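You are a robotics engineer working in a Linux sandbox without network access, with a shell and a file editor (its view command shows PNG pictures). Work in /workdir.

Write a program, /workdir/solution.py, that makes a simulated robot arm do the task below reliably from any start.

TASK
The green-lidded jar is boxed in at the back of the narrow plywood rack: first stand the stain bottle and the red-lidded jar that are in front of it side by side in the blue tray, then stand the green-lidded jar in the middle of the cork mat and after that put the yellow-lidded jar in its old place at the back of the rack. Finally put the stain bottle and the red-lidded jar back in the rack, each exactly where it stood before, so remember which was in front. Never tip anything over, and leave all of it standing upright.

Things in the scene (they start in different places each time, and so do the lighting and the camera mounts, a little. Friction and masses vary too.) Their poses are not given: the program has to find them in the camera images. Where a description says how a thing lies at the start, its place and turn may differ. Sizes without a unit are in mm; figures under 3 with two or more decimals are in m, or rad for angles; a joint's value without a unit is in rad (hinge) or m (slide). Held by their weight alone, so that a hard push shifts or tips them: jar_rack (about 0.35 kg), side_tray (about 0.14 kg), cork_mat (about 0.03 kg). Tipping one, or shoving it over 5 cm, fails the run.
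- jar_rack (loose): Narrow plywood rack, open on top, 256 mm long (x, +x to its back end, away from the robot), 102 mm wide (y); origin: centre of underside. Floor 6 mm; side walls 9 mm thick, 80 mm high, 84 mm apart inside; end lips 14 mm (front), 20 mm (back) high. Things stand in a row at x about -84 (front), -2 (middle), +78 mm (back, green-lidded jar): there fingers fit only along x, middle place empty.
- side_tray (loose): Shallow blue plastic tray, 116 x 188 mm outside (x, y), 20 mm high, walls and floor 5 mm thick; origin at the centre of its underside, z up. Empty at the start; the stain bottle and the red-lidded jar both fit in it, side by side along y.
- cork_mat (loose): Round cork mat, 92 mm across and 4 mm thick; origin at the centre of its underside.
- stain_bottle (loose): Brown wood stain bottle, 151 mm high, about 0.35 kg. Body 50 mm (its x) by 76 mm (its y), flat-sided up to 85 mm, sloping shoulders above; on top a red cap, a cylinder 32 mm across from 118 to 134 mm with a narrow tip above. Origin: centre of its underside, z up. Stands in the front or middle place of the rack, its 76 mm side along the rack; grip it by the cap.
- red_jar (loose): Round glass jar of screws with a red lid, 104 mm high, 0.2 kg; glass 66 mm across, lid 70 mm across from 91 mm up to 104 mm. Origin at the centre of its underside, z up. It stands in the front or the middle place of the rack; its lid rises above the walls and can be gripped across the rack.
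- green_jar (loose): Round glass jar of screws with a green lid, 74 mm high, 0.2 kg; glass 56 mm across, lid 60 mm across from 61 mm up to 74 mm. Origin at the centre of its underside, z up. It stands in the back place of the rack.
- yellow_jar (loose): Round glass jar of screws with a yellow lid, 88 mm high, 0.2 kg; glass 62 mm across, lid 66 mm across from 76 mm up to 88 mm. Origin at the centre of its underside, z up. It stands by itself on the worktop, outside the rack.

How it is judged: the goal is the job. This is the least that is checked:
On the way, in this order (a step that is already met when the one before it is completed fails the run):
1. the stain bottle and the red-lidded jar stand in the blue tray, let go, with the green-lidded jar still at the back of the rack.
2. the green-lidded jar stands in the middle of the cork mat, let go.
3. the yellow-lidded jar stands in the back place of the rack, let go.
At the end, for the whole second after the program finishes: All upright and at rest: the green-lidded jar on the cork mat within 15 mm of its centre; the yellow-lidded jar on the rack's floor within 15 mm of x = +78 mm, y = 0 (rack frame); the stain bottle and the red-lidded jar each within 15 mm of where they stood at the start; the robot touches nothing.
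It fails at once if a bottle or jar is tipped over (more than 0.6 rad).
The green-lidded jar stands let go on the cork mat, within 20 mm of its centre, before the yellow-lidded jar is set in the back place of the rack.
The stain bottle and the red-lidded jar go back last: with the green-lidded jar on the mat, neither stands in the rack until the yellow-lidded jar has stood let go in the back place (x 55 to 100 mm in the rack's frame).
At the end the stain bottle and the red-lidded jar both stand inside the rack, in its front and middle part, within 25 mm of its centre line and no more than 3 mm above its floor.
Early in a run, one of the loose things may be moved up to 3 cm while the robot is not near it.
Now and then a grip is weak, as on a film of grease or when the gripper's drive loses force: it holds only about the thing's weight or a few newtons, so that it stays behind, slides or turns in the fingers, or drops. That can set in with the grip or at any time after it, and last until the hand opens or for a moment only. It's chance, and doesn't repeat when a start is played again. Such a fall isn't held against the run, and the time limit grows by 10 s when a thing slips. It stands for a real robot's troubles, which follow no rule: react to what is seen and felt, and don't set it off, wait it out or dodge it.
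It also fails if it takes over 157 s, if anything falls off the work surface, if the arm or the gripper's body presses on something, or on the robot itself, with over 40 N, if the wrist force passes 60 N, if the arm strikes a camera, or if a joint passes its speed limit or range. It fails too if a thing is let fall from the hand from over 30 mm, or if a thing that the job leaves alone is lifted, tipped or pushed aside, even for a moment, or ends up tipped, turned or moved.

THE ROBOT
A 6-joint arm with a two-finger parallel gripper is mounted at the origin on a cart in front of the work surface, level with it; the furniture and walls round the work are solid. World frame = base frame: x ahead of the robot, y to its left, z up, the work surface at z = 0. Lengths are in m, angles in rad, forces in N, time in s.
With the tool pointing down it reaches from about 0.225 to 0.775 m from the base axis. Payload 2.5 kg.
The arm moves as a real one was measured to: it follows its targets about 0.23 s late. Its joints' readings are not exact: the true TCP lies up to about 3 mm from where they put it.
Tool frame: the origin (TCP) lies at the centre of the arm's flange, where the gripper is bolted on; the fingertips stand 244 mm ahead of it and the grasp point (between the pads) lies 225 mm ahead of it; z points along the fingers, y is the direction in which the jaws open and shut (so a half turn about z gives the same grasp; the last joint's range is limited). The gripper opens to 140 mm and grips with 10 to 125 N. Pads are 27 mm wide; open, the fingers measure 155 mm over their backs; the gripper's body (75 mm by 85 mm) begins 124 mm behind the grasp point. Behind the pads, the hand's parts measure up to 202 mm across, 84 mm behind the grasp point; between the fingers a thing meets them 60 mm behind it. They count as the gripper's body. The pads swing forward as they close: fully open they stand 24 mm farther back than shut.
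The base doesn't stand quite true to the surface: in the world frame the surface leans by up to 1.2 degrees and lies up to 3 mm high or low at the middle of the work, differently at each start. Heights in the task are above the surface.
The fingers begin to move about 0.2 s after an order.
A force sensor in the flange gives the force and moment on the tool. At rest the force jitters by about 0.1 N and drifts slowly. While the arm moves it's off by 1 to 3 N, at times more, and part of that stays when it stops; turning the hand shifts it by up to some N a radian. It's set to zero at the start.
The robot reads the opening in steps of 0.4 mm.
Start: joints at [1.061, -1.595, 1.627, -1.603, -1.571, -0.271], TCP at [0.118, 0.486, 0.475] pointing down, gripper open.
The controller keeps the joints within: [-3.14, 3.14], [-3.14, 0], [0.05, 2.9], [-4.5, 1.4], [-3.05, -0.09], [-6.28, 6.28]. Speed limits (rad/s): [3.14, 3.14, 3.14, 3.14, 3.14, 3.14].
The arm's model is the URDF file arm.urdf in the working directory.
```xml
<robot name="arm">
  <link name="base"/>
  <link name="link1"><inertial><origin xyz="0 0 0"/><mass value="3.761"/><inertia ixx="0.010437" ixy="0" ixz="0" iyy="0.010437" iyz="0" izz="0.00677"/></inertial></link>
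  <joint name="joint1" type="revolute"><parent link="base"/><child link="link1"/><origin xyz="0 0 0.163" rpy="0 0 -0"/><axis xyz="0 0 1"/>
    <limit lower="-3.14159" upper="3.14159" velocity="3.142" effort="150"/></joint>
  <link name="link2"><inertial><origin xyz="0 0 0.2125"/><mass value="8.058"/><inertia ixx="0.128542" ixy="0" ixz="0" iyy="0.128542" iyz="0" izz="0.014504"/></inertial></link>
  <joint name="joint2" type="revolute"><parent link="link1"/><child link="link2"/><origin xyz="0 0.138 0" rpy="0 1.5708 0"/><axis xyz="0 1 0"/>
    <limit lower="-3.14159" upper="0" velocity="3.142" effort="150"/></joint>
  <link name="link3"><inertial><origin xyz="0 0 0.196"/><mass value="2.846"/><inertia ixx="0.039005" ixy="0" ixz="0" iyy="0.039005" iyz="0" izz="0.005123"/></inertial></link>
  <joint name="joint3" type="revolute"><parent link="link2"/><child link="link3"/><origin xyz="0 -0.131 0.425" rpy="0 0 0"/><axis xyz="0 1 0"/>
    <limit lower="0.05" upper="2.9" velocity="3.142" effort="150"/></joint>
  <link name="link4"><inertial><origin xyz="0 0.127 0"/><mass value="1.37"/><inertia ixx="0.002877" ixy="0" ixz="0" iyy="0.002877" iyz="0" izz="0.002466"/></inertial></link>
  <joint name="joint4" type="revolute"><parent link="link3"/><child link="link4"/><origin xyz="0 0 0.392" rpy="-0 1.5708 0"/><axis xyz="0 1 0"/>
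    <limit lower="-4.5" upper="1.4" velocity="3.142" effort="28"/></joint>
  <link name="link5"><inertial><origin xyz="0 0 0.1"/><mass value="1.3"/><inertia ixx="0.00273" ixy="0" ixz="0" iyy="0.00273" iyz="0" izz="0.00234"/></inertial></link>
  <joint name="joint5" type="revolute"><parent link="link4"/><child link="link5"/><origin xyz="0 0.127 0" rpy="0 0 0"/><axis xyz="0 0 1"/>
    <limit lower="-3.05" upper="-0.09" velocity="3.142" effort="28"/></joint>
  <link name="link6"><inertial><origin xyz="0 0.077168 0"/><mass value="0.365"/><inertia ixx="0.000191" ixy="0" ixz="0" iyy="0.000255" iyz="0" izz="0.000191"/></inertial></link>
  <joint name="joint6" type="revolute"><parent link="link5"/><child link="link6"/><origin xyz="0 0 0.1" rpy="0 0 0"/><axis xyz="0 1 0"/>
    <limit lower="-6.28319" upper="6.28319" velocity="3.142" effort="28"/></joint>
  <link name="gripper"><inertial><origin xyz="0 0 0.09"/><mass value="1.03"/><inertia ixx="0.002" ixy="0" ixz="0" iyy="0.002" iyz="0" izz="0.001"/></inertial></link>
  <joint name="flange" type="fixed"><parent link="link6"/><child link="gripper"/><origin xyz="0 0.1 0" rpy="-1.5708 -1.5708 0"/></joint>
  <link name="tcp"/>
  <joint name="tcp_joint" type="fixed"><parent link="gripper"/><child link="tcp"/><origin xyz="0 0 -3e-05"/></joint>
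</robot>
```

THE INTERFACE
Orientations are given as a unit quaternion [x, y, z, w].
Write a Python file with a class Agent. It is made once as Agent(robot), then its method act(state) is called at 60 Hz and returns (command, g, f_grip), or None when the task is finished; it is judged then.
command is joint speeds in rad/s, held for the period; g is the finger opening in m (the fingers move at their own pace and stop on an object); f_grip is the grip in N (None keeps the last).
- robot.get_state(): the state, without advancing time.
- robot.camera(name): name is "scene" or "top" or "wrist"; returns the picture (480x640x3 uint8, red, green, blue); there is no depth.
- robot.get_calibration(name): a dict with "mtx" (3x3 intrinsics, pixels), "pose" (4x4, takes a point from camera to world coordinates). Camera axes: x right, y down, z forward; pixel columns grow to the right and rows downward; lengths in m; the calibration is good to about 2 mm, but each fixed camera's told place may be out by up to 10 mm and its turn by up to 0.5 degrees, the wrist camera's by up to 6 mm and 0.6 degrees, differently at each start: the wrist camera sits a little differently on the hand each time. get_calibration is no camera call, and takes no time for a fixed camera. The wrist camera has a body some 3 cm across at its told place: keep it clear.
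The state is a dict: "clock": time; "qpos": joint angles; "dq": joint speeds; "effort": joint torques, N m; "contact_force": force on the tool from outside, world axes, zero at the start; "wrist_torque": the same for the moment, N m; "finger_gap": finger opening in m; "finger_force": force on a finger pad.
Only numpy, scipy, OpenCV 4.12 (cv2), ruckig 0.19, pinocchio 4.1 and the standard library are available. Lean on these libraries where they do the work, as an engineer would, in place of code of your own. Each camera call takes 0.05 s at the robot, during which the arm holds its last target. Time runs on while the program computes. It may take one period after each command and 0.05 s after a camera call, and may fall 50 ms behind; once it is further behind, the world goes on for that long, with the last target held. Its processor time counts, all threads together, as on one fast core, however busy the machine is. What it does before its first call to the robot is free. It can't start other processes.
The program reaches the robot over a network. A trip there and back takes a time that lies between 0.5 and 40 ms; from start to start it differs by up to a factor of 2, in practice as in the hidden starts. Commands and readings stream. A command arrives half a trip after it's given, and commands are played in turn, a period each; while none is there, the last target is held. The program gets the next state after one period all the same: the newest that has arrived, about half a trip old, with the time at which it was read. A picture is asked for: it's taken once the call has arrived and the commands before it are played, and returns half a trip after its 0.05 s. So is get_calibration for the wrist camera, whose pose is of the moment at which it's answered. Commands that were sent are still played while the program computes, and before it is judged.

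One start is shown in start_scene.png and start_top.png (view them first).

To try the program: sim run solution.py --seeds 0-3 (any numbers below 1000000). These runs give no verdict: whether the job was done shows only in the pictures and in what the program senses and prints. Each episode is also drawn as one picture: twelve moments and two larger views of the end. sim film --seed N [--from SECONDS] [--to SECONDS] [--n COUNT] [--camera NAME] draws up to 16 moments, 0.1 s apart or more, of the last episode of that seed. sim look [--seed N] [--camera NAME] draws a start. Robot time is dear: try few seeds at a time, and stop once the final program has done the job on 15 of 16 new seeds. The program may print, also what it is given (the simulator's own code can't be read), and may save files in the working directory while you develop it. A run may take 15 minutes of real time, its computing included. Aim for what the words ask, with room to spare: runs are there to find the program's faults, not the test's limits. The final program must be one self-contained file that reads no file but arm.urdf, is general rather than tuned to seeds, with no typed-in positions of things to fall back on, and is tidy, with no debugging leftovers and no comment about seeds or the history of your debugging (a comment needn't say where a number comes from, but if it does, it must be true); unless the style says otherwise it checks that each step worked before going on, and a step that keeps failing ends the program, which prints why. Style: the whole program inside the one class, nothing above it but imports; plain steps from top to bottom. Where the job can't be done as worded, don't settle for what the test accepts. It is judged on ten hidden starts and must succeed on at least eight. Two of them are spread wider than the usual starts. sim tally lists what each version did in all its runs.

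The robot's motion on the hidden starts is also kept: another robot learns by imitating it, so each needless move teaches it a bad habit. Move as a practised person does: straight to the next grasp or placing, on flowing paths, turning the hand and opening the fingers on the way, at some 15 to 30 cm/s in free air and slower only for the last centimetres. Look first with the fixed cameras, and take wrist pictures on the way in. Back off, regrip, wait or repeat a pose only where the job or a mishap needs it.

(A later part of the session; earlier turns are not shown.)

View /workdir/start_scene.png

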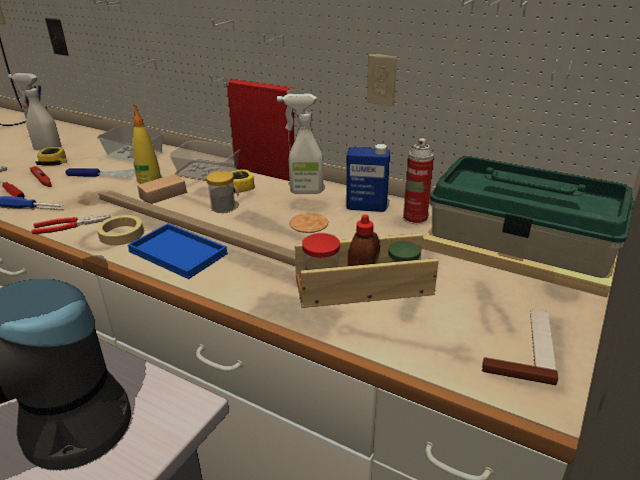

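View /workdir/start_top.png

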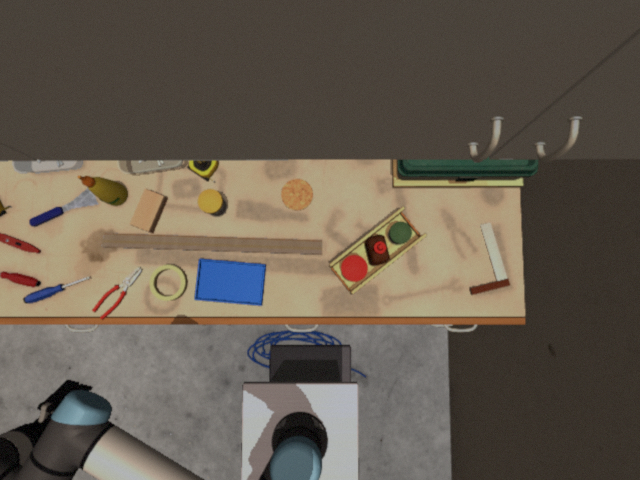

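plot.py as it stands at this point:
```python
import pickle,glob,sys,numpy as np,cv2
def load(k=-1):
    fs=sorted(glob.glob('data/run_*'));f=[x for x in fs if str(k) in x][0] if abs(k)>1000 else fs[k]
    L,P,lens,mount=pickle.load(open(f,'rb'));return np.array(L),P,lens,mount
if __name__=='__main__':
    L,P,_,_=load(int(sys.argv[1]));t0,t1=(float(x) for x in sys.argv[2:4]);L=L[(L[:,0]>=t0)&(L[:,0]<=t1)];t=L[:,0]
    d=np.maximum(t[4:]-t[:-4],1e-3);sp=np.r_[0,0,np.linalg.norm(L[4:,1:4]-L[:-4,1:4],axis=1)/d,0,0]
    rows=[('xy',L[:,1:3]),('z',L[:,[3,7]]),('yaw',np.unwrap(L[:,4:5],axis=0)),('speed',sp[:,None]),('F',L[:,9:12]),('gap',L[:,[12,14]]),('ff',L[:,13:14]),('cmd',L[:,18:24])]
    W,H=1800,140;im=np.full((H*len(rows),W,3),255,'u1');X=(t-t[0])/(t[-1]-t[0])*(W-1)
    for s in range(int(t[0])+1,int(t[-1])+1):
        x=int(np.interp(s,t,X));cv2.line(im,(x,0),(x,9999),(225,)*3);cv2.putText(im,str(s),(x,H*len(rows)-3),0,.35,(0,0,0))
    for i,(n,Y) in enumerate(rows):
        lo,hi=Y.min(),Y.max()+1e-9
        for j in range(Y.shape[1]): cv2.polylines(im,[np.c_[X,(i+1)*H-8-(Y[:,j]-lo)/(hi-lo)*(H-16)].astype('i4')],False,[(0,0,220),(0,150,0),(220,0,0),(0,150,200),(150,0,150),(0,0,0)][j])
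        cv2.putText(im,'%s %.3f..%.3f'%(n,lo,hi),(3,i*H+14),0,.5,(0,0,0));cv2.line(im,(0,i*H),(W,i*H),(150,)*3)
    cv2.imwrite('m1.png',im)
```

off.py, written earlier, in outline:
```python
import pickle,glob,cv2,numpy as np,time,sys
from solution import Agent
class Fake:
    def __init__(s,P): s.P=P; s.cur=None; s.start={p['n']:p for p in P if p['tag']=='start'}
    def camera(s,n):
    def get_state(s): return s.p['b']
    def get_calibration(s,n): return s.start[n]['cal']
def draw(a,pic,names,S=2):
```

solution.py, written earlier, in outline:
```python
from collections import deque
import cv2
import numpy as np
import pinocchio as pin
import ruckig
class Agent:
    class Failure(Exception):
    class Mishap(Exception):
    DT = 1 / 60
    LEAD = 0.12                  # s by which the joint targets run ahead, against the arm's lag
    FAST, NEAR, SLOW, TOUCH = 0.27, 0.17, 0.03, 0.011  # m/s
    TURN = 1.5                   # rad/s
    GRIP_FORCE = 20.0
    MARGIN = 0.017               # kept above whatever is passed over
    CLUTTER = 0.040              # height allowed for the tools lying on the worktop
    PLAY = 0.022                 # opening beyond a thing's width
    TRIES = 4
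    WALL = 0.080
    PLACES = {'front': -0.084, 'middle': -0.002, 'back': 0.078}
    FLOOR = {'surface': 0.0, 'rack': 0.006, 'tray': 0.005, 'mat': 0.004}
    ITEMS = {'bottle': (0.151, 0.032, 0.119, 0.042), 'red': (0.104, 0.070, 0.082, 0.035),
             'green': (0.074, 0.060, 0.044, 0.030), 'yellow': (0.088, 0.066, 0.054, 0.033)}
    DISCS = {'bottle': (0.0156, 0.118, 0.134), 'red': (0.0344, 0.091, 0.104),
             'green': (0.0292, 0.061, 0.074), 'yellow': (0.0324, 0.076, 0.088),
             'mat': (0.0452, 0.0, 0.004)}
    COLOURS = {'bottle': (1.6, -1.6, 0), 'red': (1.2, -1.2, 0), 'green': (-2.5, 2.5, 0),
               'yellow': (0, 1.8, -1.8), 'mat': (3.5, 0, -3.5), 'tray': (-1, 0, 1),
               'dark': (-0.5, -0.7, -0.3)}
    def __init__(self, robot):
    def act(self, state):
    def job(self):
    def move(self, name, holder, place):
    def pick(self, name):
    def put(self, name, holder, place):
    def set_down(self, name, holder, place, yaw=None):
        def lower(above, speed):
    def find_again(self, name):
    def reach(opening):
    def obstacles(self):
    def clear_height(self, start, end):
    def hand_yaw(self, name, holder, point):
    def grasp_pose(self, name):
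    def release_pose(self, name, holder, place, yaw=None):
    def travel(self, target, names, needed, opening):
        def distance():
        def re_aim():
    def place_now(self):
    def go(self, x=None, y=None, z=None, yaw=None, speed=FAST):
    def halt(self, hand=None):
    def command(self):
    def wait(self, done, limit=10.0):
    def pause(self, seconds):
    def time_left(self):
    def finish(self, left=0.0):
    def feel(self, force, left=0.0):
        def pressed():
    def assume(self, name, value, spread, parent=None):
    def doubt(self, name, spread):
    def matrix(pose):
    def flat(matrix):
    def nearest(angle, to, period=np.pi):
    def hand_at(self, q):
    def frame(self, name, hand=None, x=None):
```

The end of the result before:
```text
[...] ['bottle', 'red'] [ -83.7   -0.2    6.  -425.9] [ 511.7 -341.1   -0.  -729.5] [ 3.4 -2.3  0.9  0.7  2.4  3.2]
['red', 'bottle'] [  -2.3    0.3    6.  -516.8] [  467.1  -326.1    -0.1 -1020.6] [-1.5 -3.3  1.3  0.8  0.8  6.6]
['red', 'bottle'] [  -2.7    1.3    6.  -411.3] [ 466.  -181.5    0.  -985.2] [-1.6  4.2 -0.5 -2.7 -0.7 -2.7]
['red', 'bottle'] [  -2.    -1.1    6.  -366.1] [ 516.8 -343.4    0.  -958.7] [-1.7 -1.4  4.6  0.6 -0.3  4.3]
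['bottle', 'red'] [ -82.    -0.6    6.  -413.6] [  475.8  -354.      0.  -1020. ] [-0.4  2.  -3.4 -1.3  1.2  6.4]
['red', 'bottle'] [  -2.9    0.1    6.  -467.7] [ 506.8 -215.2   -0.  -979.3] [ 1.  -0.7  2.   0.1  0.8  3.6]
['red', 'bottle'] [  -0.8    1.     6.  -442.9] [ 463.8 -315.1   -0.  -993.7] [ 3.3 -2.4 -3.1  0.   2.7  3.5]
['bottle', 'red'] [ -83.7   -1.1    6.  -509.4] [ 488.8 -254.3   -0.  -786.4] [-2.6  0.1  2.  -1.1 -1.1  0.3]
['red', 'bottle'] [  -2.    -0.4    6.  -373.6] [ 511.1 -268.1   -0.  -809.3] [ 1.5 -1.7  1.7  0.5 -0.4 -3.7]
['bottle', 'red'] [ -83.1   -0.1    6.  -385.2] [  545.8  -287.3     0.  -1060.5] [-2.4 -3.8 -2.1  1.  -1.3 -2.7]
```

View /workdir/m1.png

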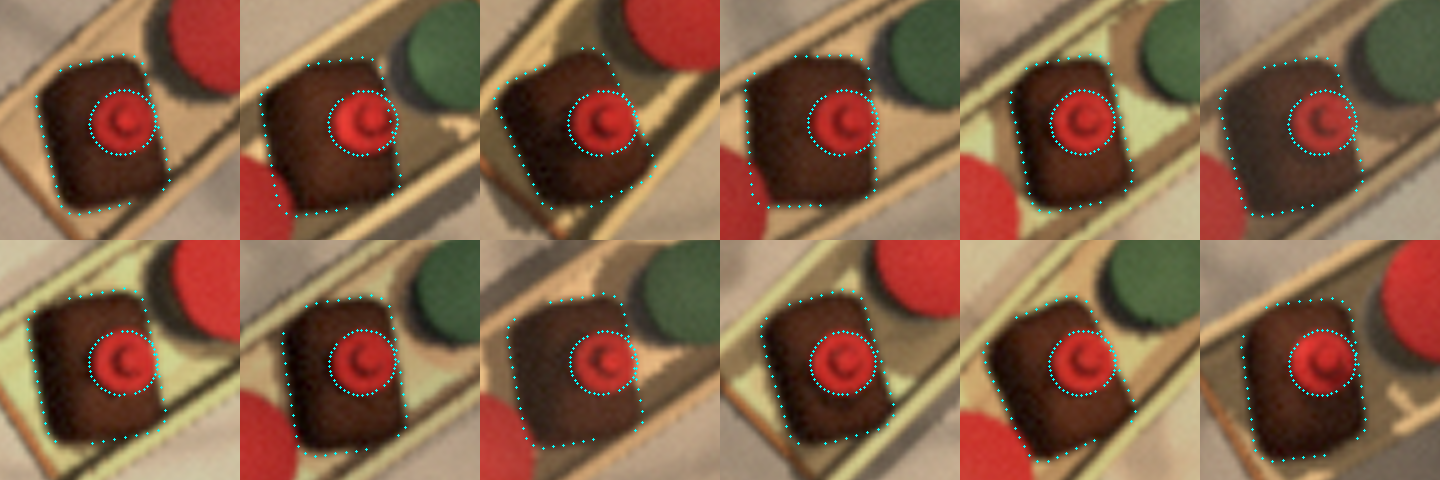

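```bash
cd /workdir; python mkdev.py; sim run dev.py --seeds 1-2
```

```text
seed 1: ran (45.42 s, 0.15 s of it while the program computed)
  peaks (forces smoothed over 0.04 s; joint_speed as a share of its limit): {'wrist_N': 13.89, 'joint_speed': 0.57}
  printed:
      7.6 touch bottle True bottom 6.3 inhand [   0.9    0.1 -137.8 3129.3]
      14.2 touch red True bottom 5.0 inhand [   0.6   -0.   -98.1 3141.4]
      21.2 touch green True bottom 3.1 inhand [   0.4   -0.   -60.7 1570.7]
      28.4 touch yellow True bottom 4.4 inhand [   0.    -0.   -68.9 3141.6]
      35.7 touch red True bottom 3.8 inhand [  -0.1    0.   -97.1 3141.3]
      42.9 touch bottle True bottom 5.1 inhand [    0.1     0.   -137.1 -3137. ]
    tag 1799222226682383838 final ('bottle', 'rack', array([-81.3,  -0.4,   6.1,   0.8])) ('red', 'rack', array([-1.5, -0.5,  6. , -0.3])) ('green', 'mat', array([    0.1,     0. ,     3.9, -1570.9])) ('yellow', 'rack', array([  78.7,    0.1,    6.2, 1570.8])) {'bottle': np.float64(-81.5), 'red': np.float64(-1.8), 'green': np.float64(78.9)} surf [ 0.9 -5.2 15.5]
seed 2: ran (50.63 s, 0.12 s of it while the program computed)
  peaks (forces smoothed over 0.04 s; joint_speed as a share of its limit): {'wrist_N': 15.0, 'joint_speed': 0.51}
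  printed:
      8.6 touch red True bottom 5.0 inhand [    1.8    -0.1   -97.  -3141.5]
      16.3 touch bottle True bottom 4.9 inhand [   1.5   -0.1 -138.  3119. ]
      25.2 touch green True bottom 4.1 inhand [  -0.3    0.   -60.4 1570.7]
      31.9 touch yellow True bottom 5.1 inhand [   0.8   -0.   -68.9 3141.5]
      40.1 touch bottle True bottom 4.8 inhand [  -0.9   -0.  -138.1 3114.1]
      47.9 touch red True bottom 5.0 inhand [   -0.3     0.    -97.3 -3141.5]
    tag 1799222226662779839 final ('bottle', 'rack', array([-0.7,  0. ,  6.1,  0.6])) ('red', 'rack', array([-81.5,  -0.2,   6.1,   0.1])) ('green', 'mat', array([   -0.5,     0.3,     3.9, -1571. ])) ('yellow', 'rack', array([  79.7,    0.2,    6.4, 1570.8])) {'red': np.float64(-82.3), 'bottle': np.float64(-1.4), 'green': np.float64(79.8)} surf [ 0.  11.4 -0.7]
seed 1 drawn, picture: /workdir/pics/film_22_1.png
seed 2 drawn, picture: /workdir/pics/film_22_2.png
2 run
```

View /workdir/pics/film_22_2.png

```bash
cd /workdir; python plot.py 226662779839 0 51; cat > pics.py <<'E'
from plot import *
from off import draw
from solution import Agent
L,P,lens,mount=load(int(sys.argv[1]));t0,t1=(float(x) for x in sys.argv[2:4]);a=Agent(None);a.lens,a.mount=lens,mount;ims=[]
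S=float(sys.argv[4]) if len(sys.argv)>4 else .75
for p in P:
    if not t0<=p['t']<=t1 or (p['pic']['camera']=='top' and S<1): continue
    a.x,a.parent=p['x'],p['pre'][2];im=draw(a,dict(p['pic'],body=p['body']),p['seen'],2)
    im=cv2.resize(im[160:860,240:1100] if S<1 else im,None,fx=S/2,fy=S/2,interpolation=cv2.INTER_AREA)
    cv2.putText(im,'%.1f %s'%(p['t'],' '.join(n[:3] for n in p['seen'])),(3,14),0,.5,(0,0,255),2);ims.append(im)
n=2000//ims[0].shape[1]
while len(ims)%n: ims.append(ims[0]*0)
cv2.imwrite('m2.png',np.vstack([np.hstack(ims[i:i+n]) for i in range(0,len(ims),n)])[...,::-1])
E
python pics.py 226662779839 1 60
```

View /workdir/m1.png

View /workdir/m2.png

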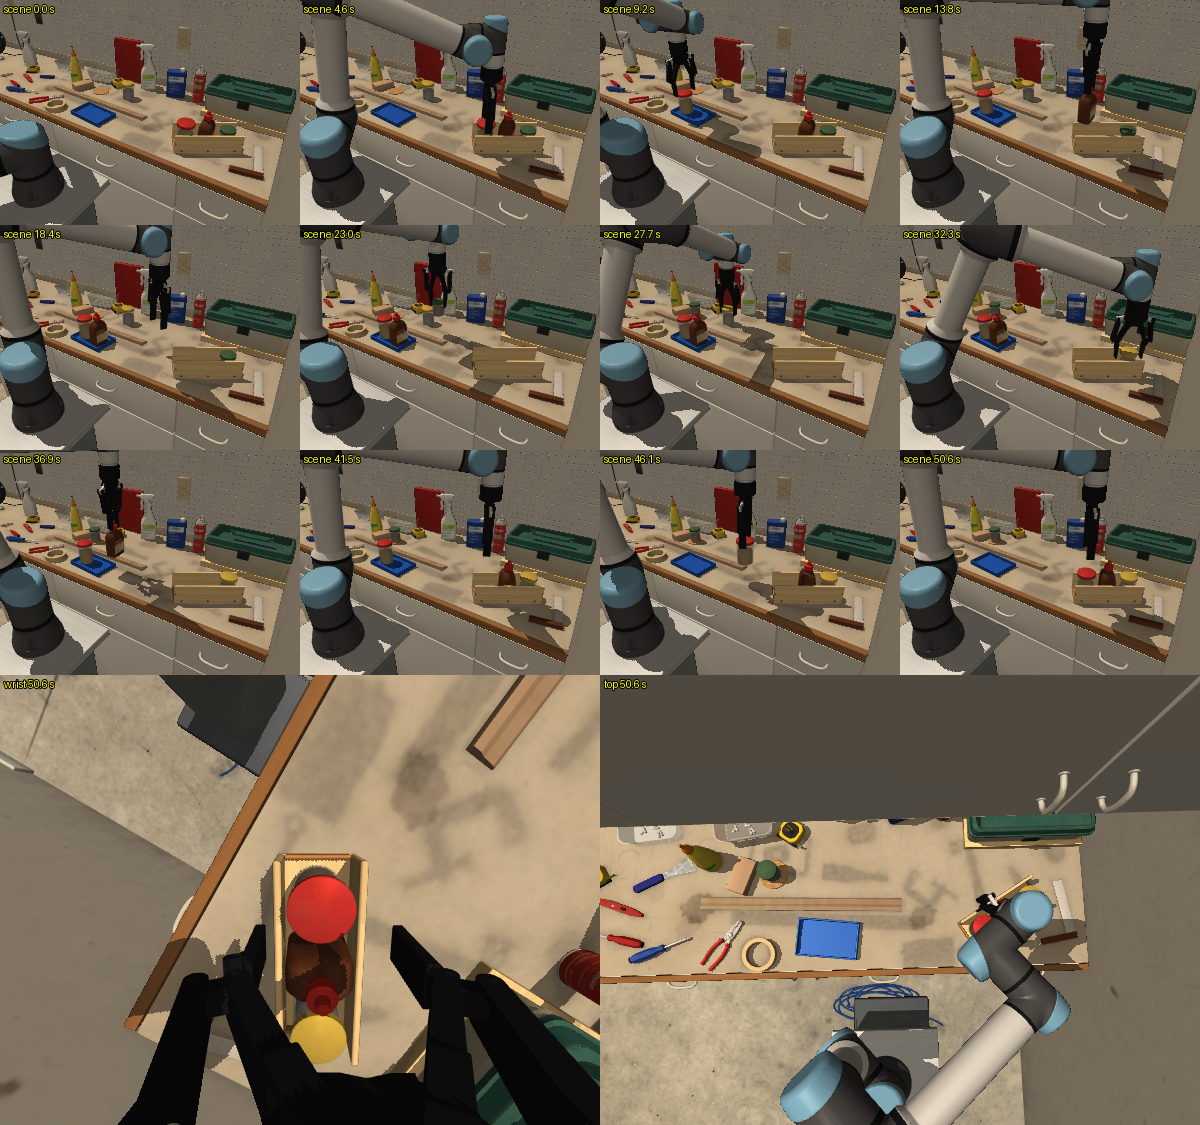

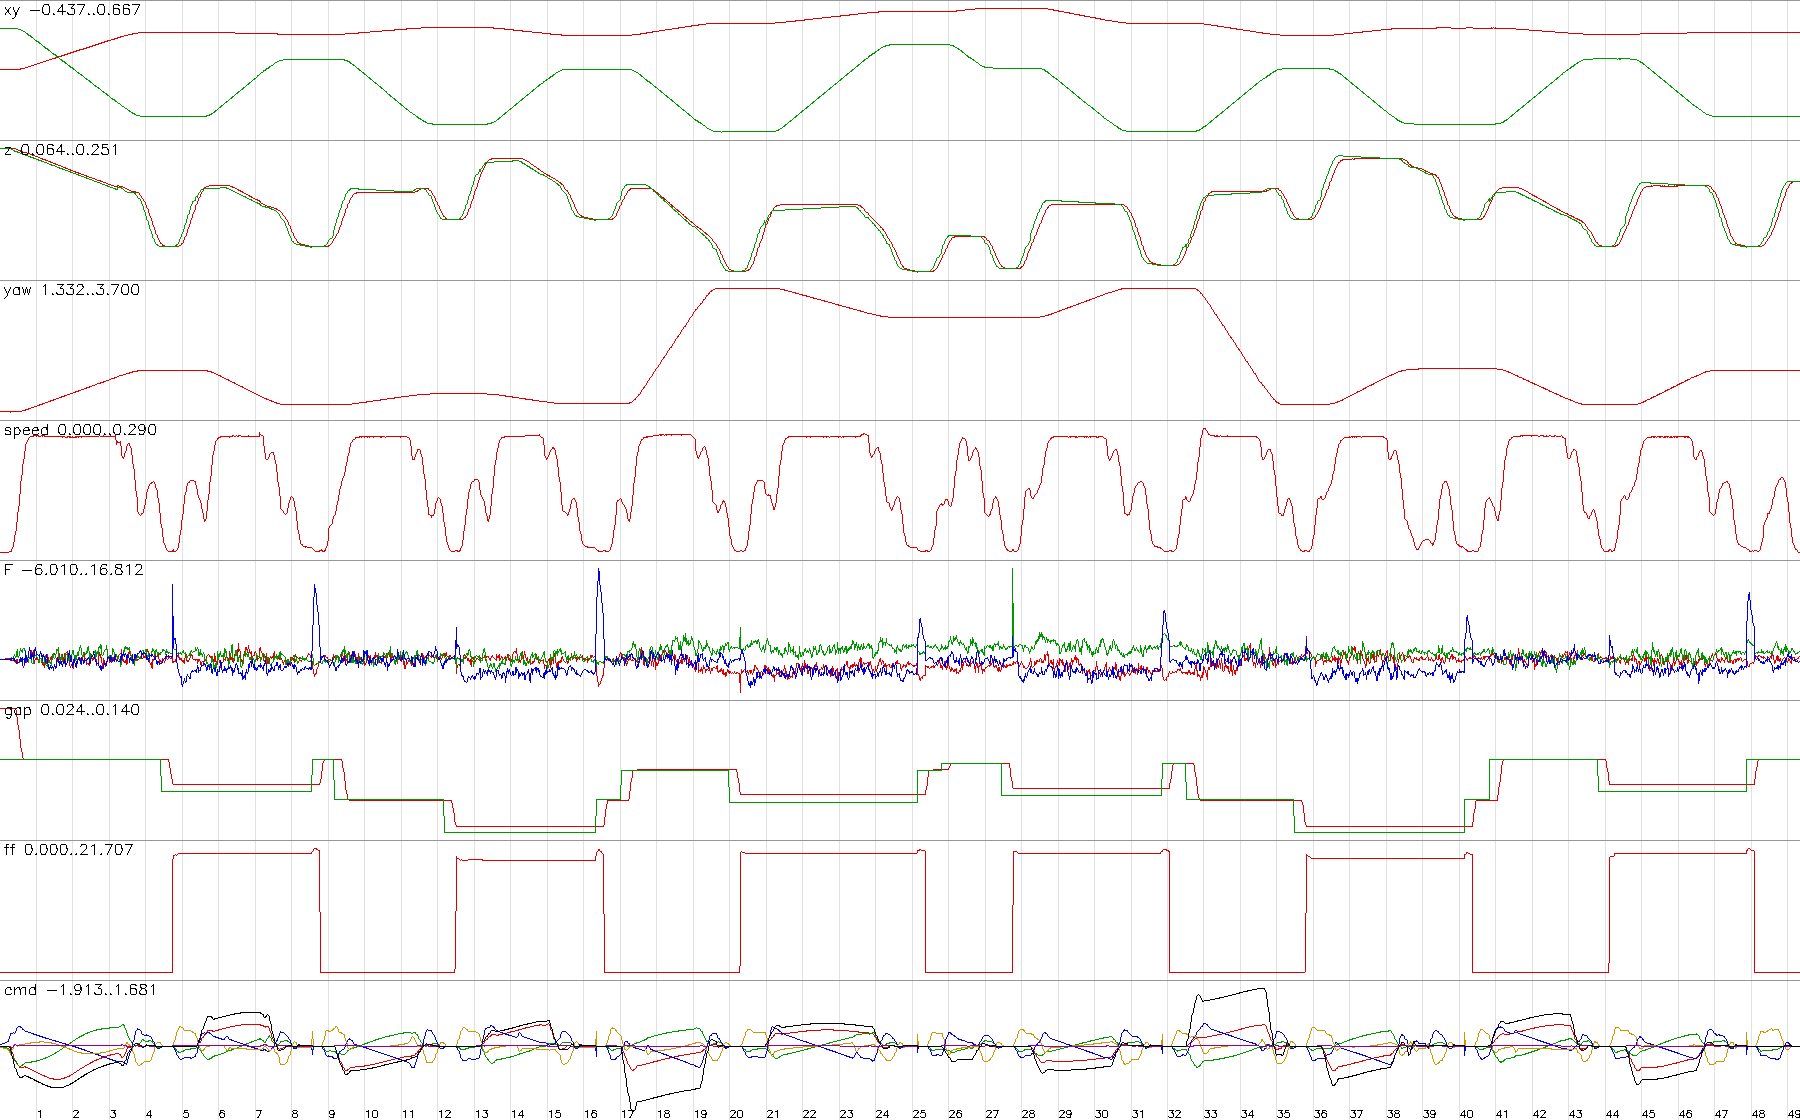

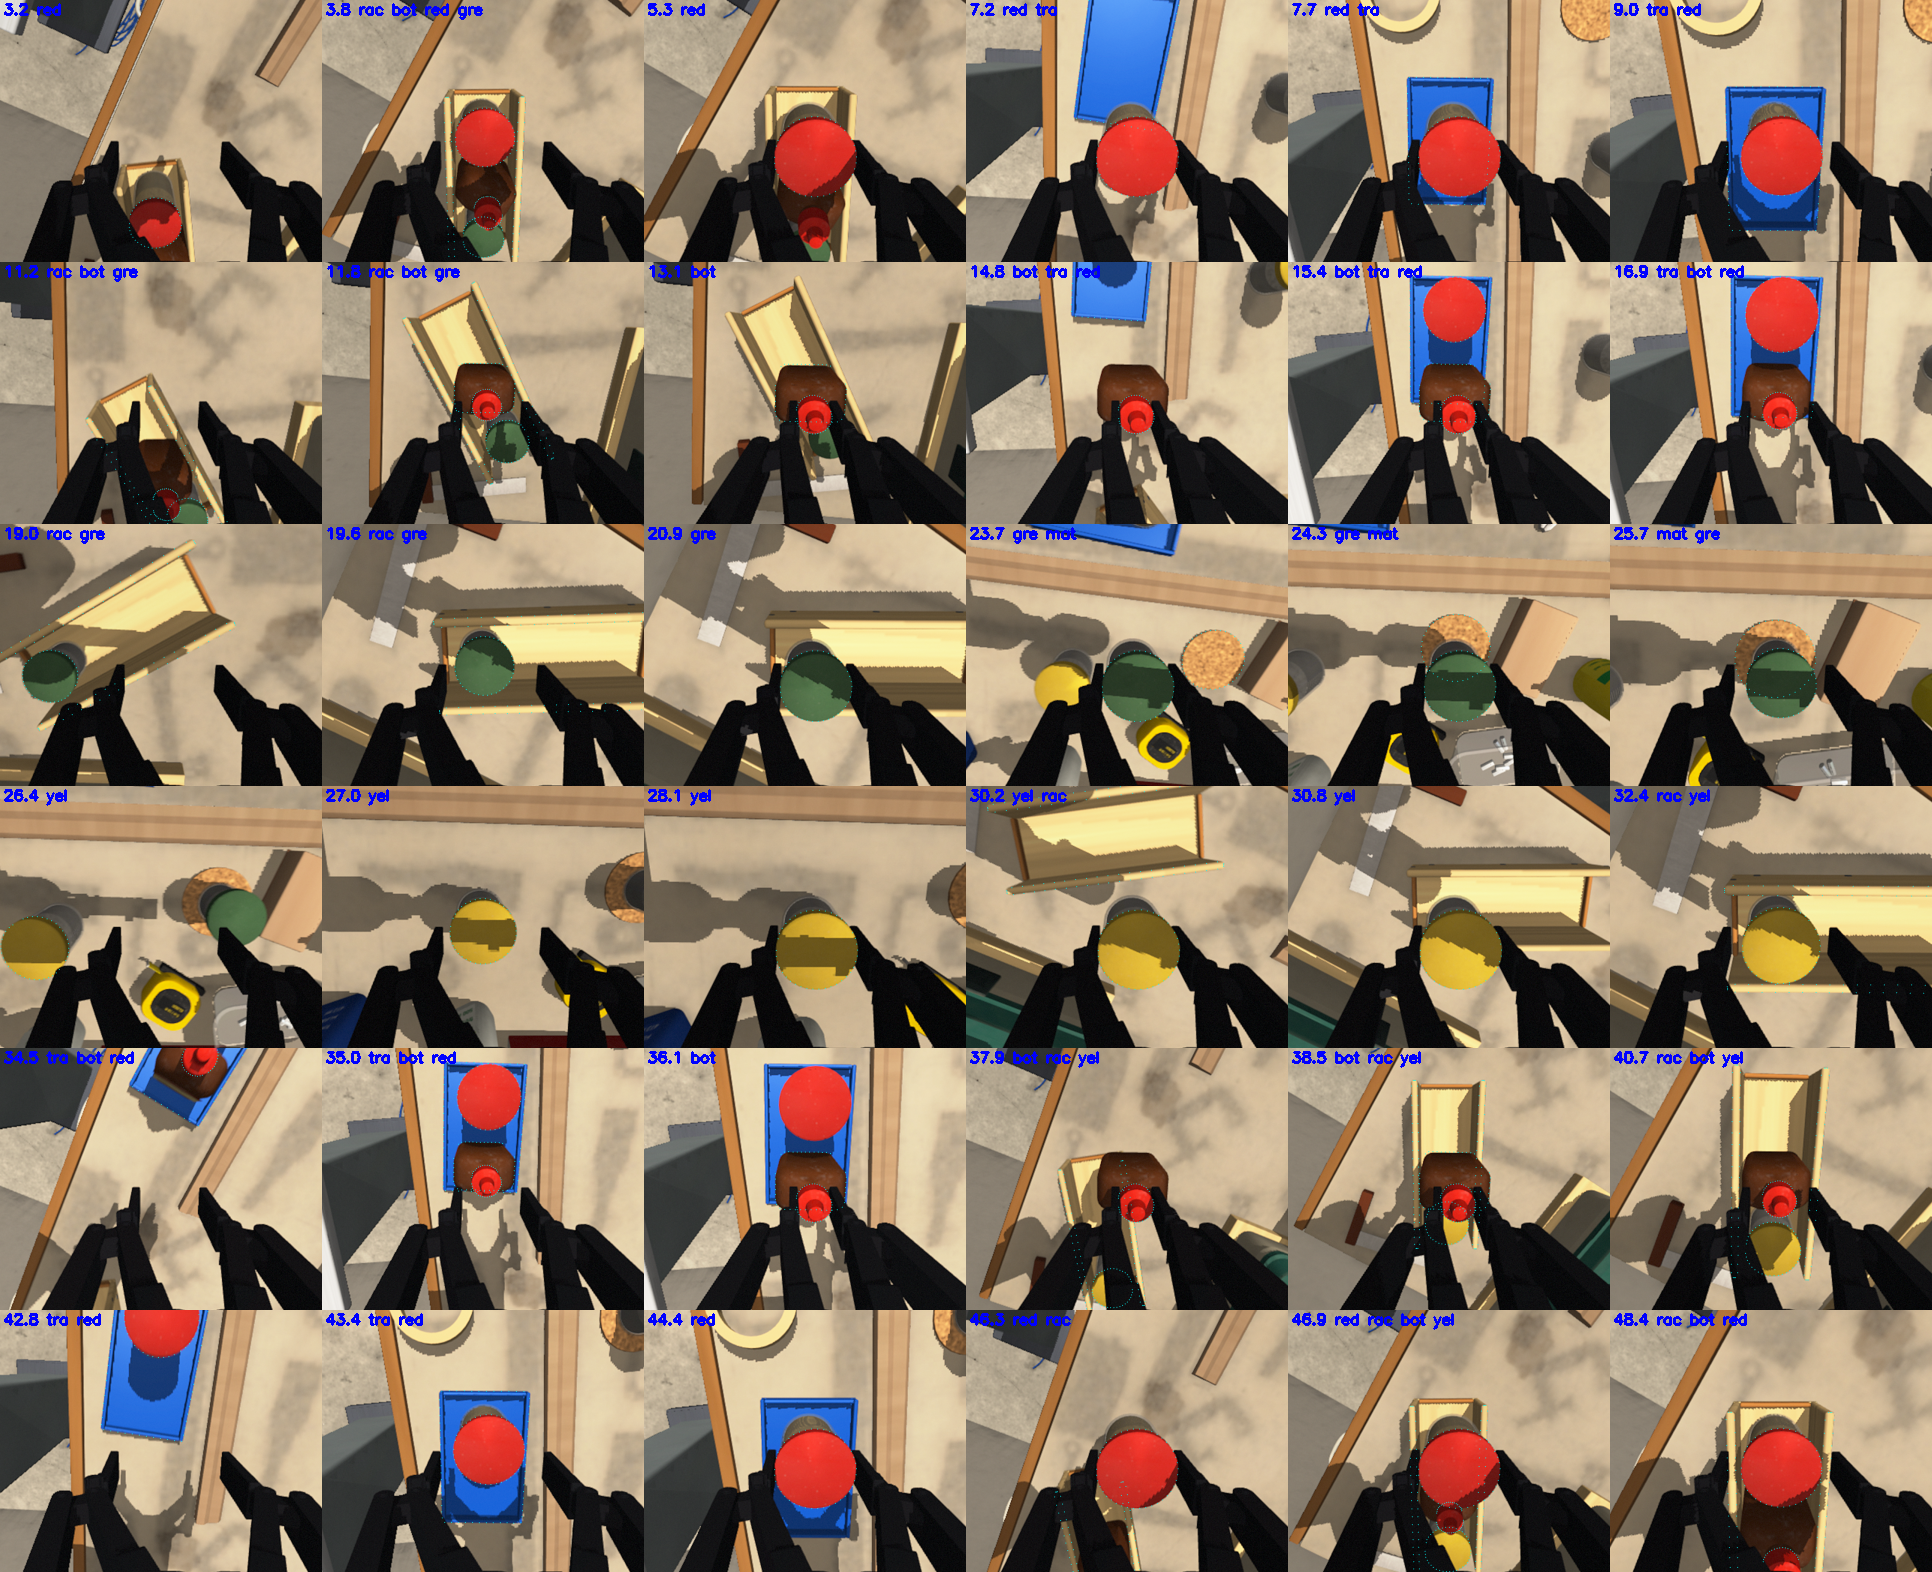

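```bash
cd /workdir; cat > fm.py <<'E'
from plot import *
ims=[]
for f in sorted(glob.glob('data/ex_*')):
    log,P=pickle.load(open(f,'rb'));ims+=[P[7]['im']]
P=load(226682383838)[1];ims+=[p['pic']['image'] for p in P if p['pic']['camera']=='wrist'][1::4]
out=[]
for im in ims[:16]:
    b=cv2.blur(im,(3,3));hi,lo=b.max(2).astype(int),b.min(2).astype(int)
    m=((hi<36)|((hi<75)&(hi-lo<0.3*hi+3))).astype('u1');m=cv2.morphologyEx(m,cv2.MORPH_OPEN,np.ones((5,5)));m[:250]=0
    o=im.copy();o[m>0]=(0,120,255);o[(im.max(2)<35)]=(255,0,255);out.append(o[180:,60:560])
cv2.imwrite('m1.png',np.vstack([np.hstack(out[i:i+4]) for i in range(0,16,4)])[...,::-1])
E
python fm.py
```

View /workdir/m1.png

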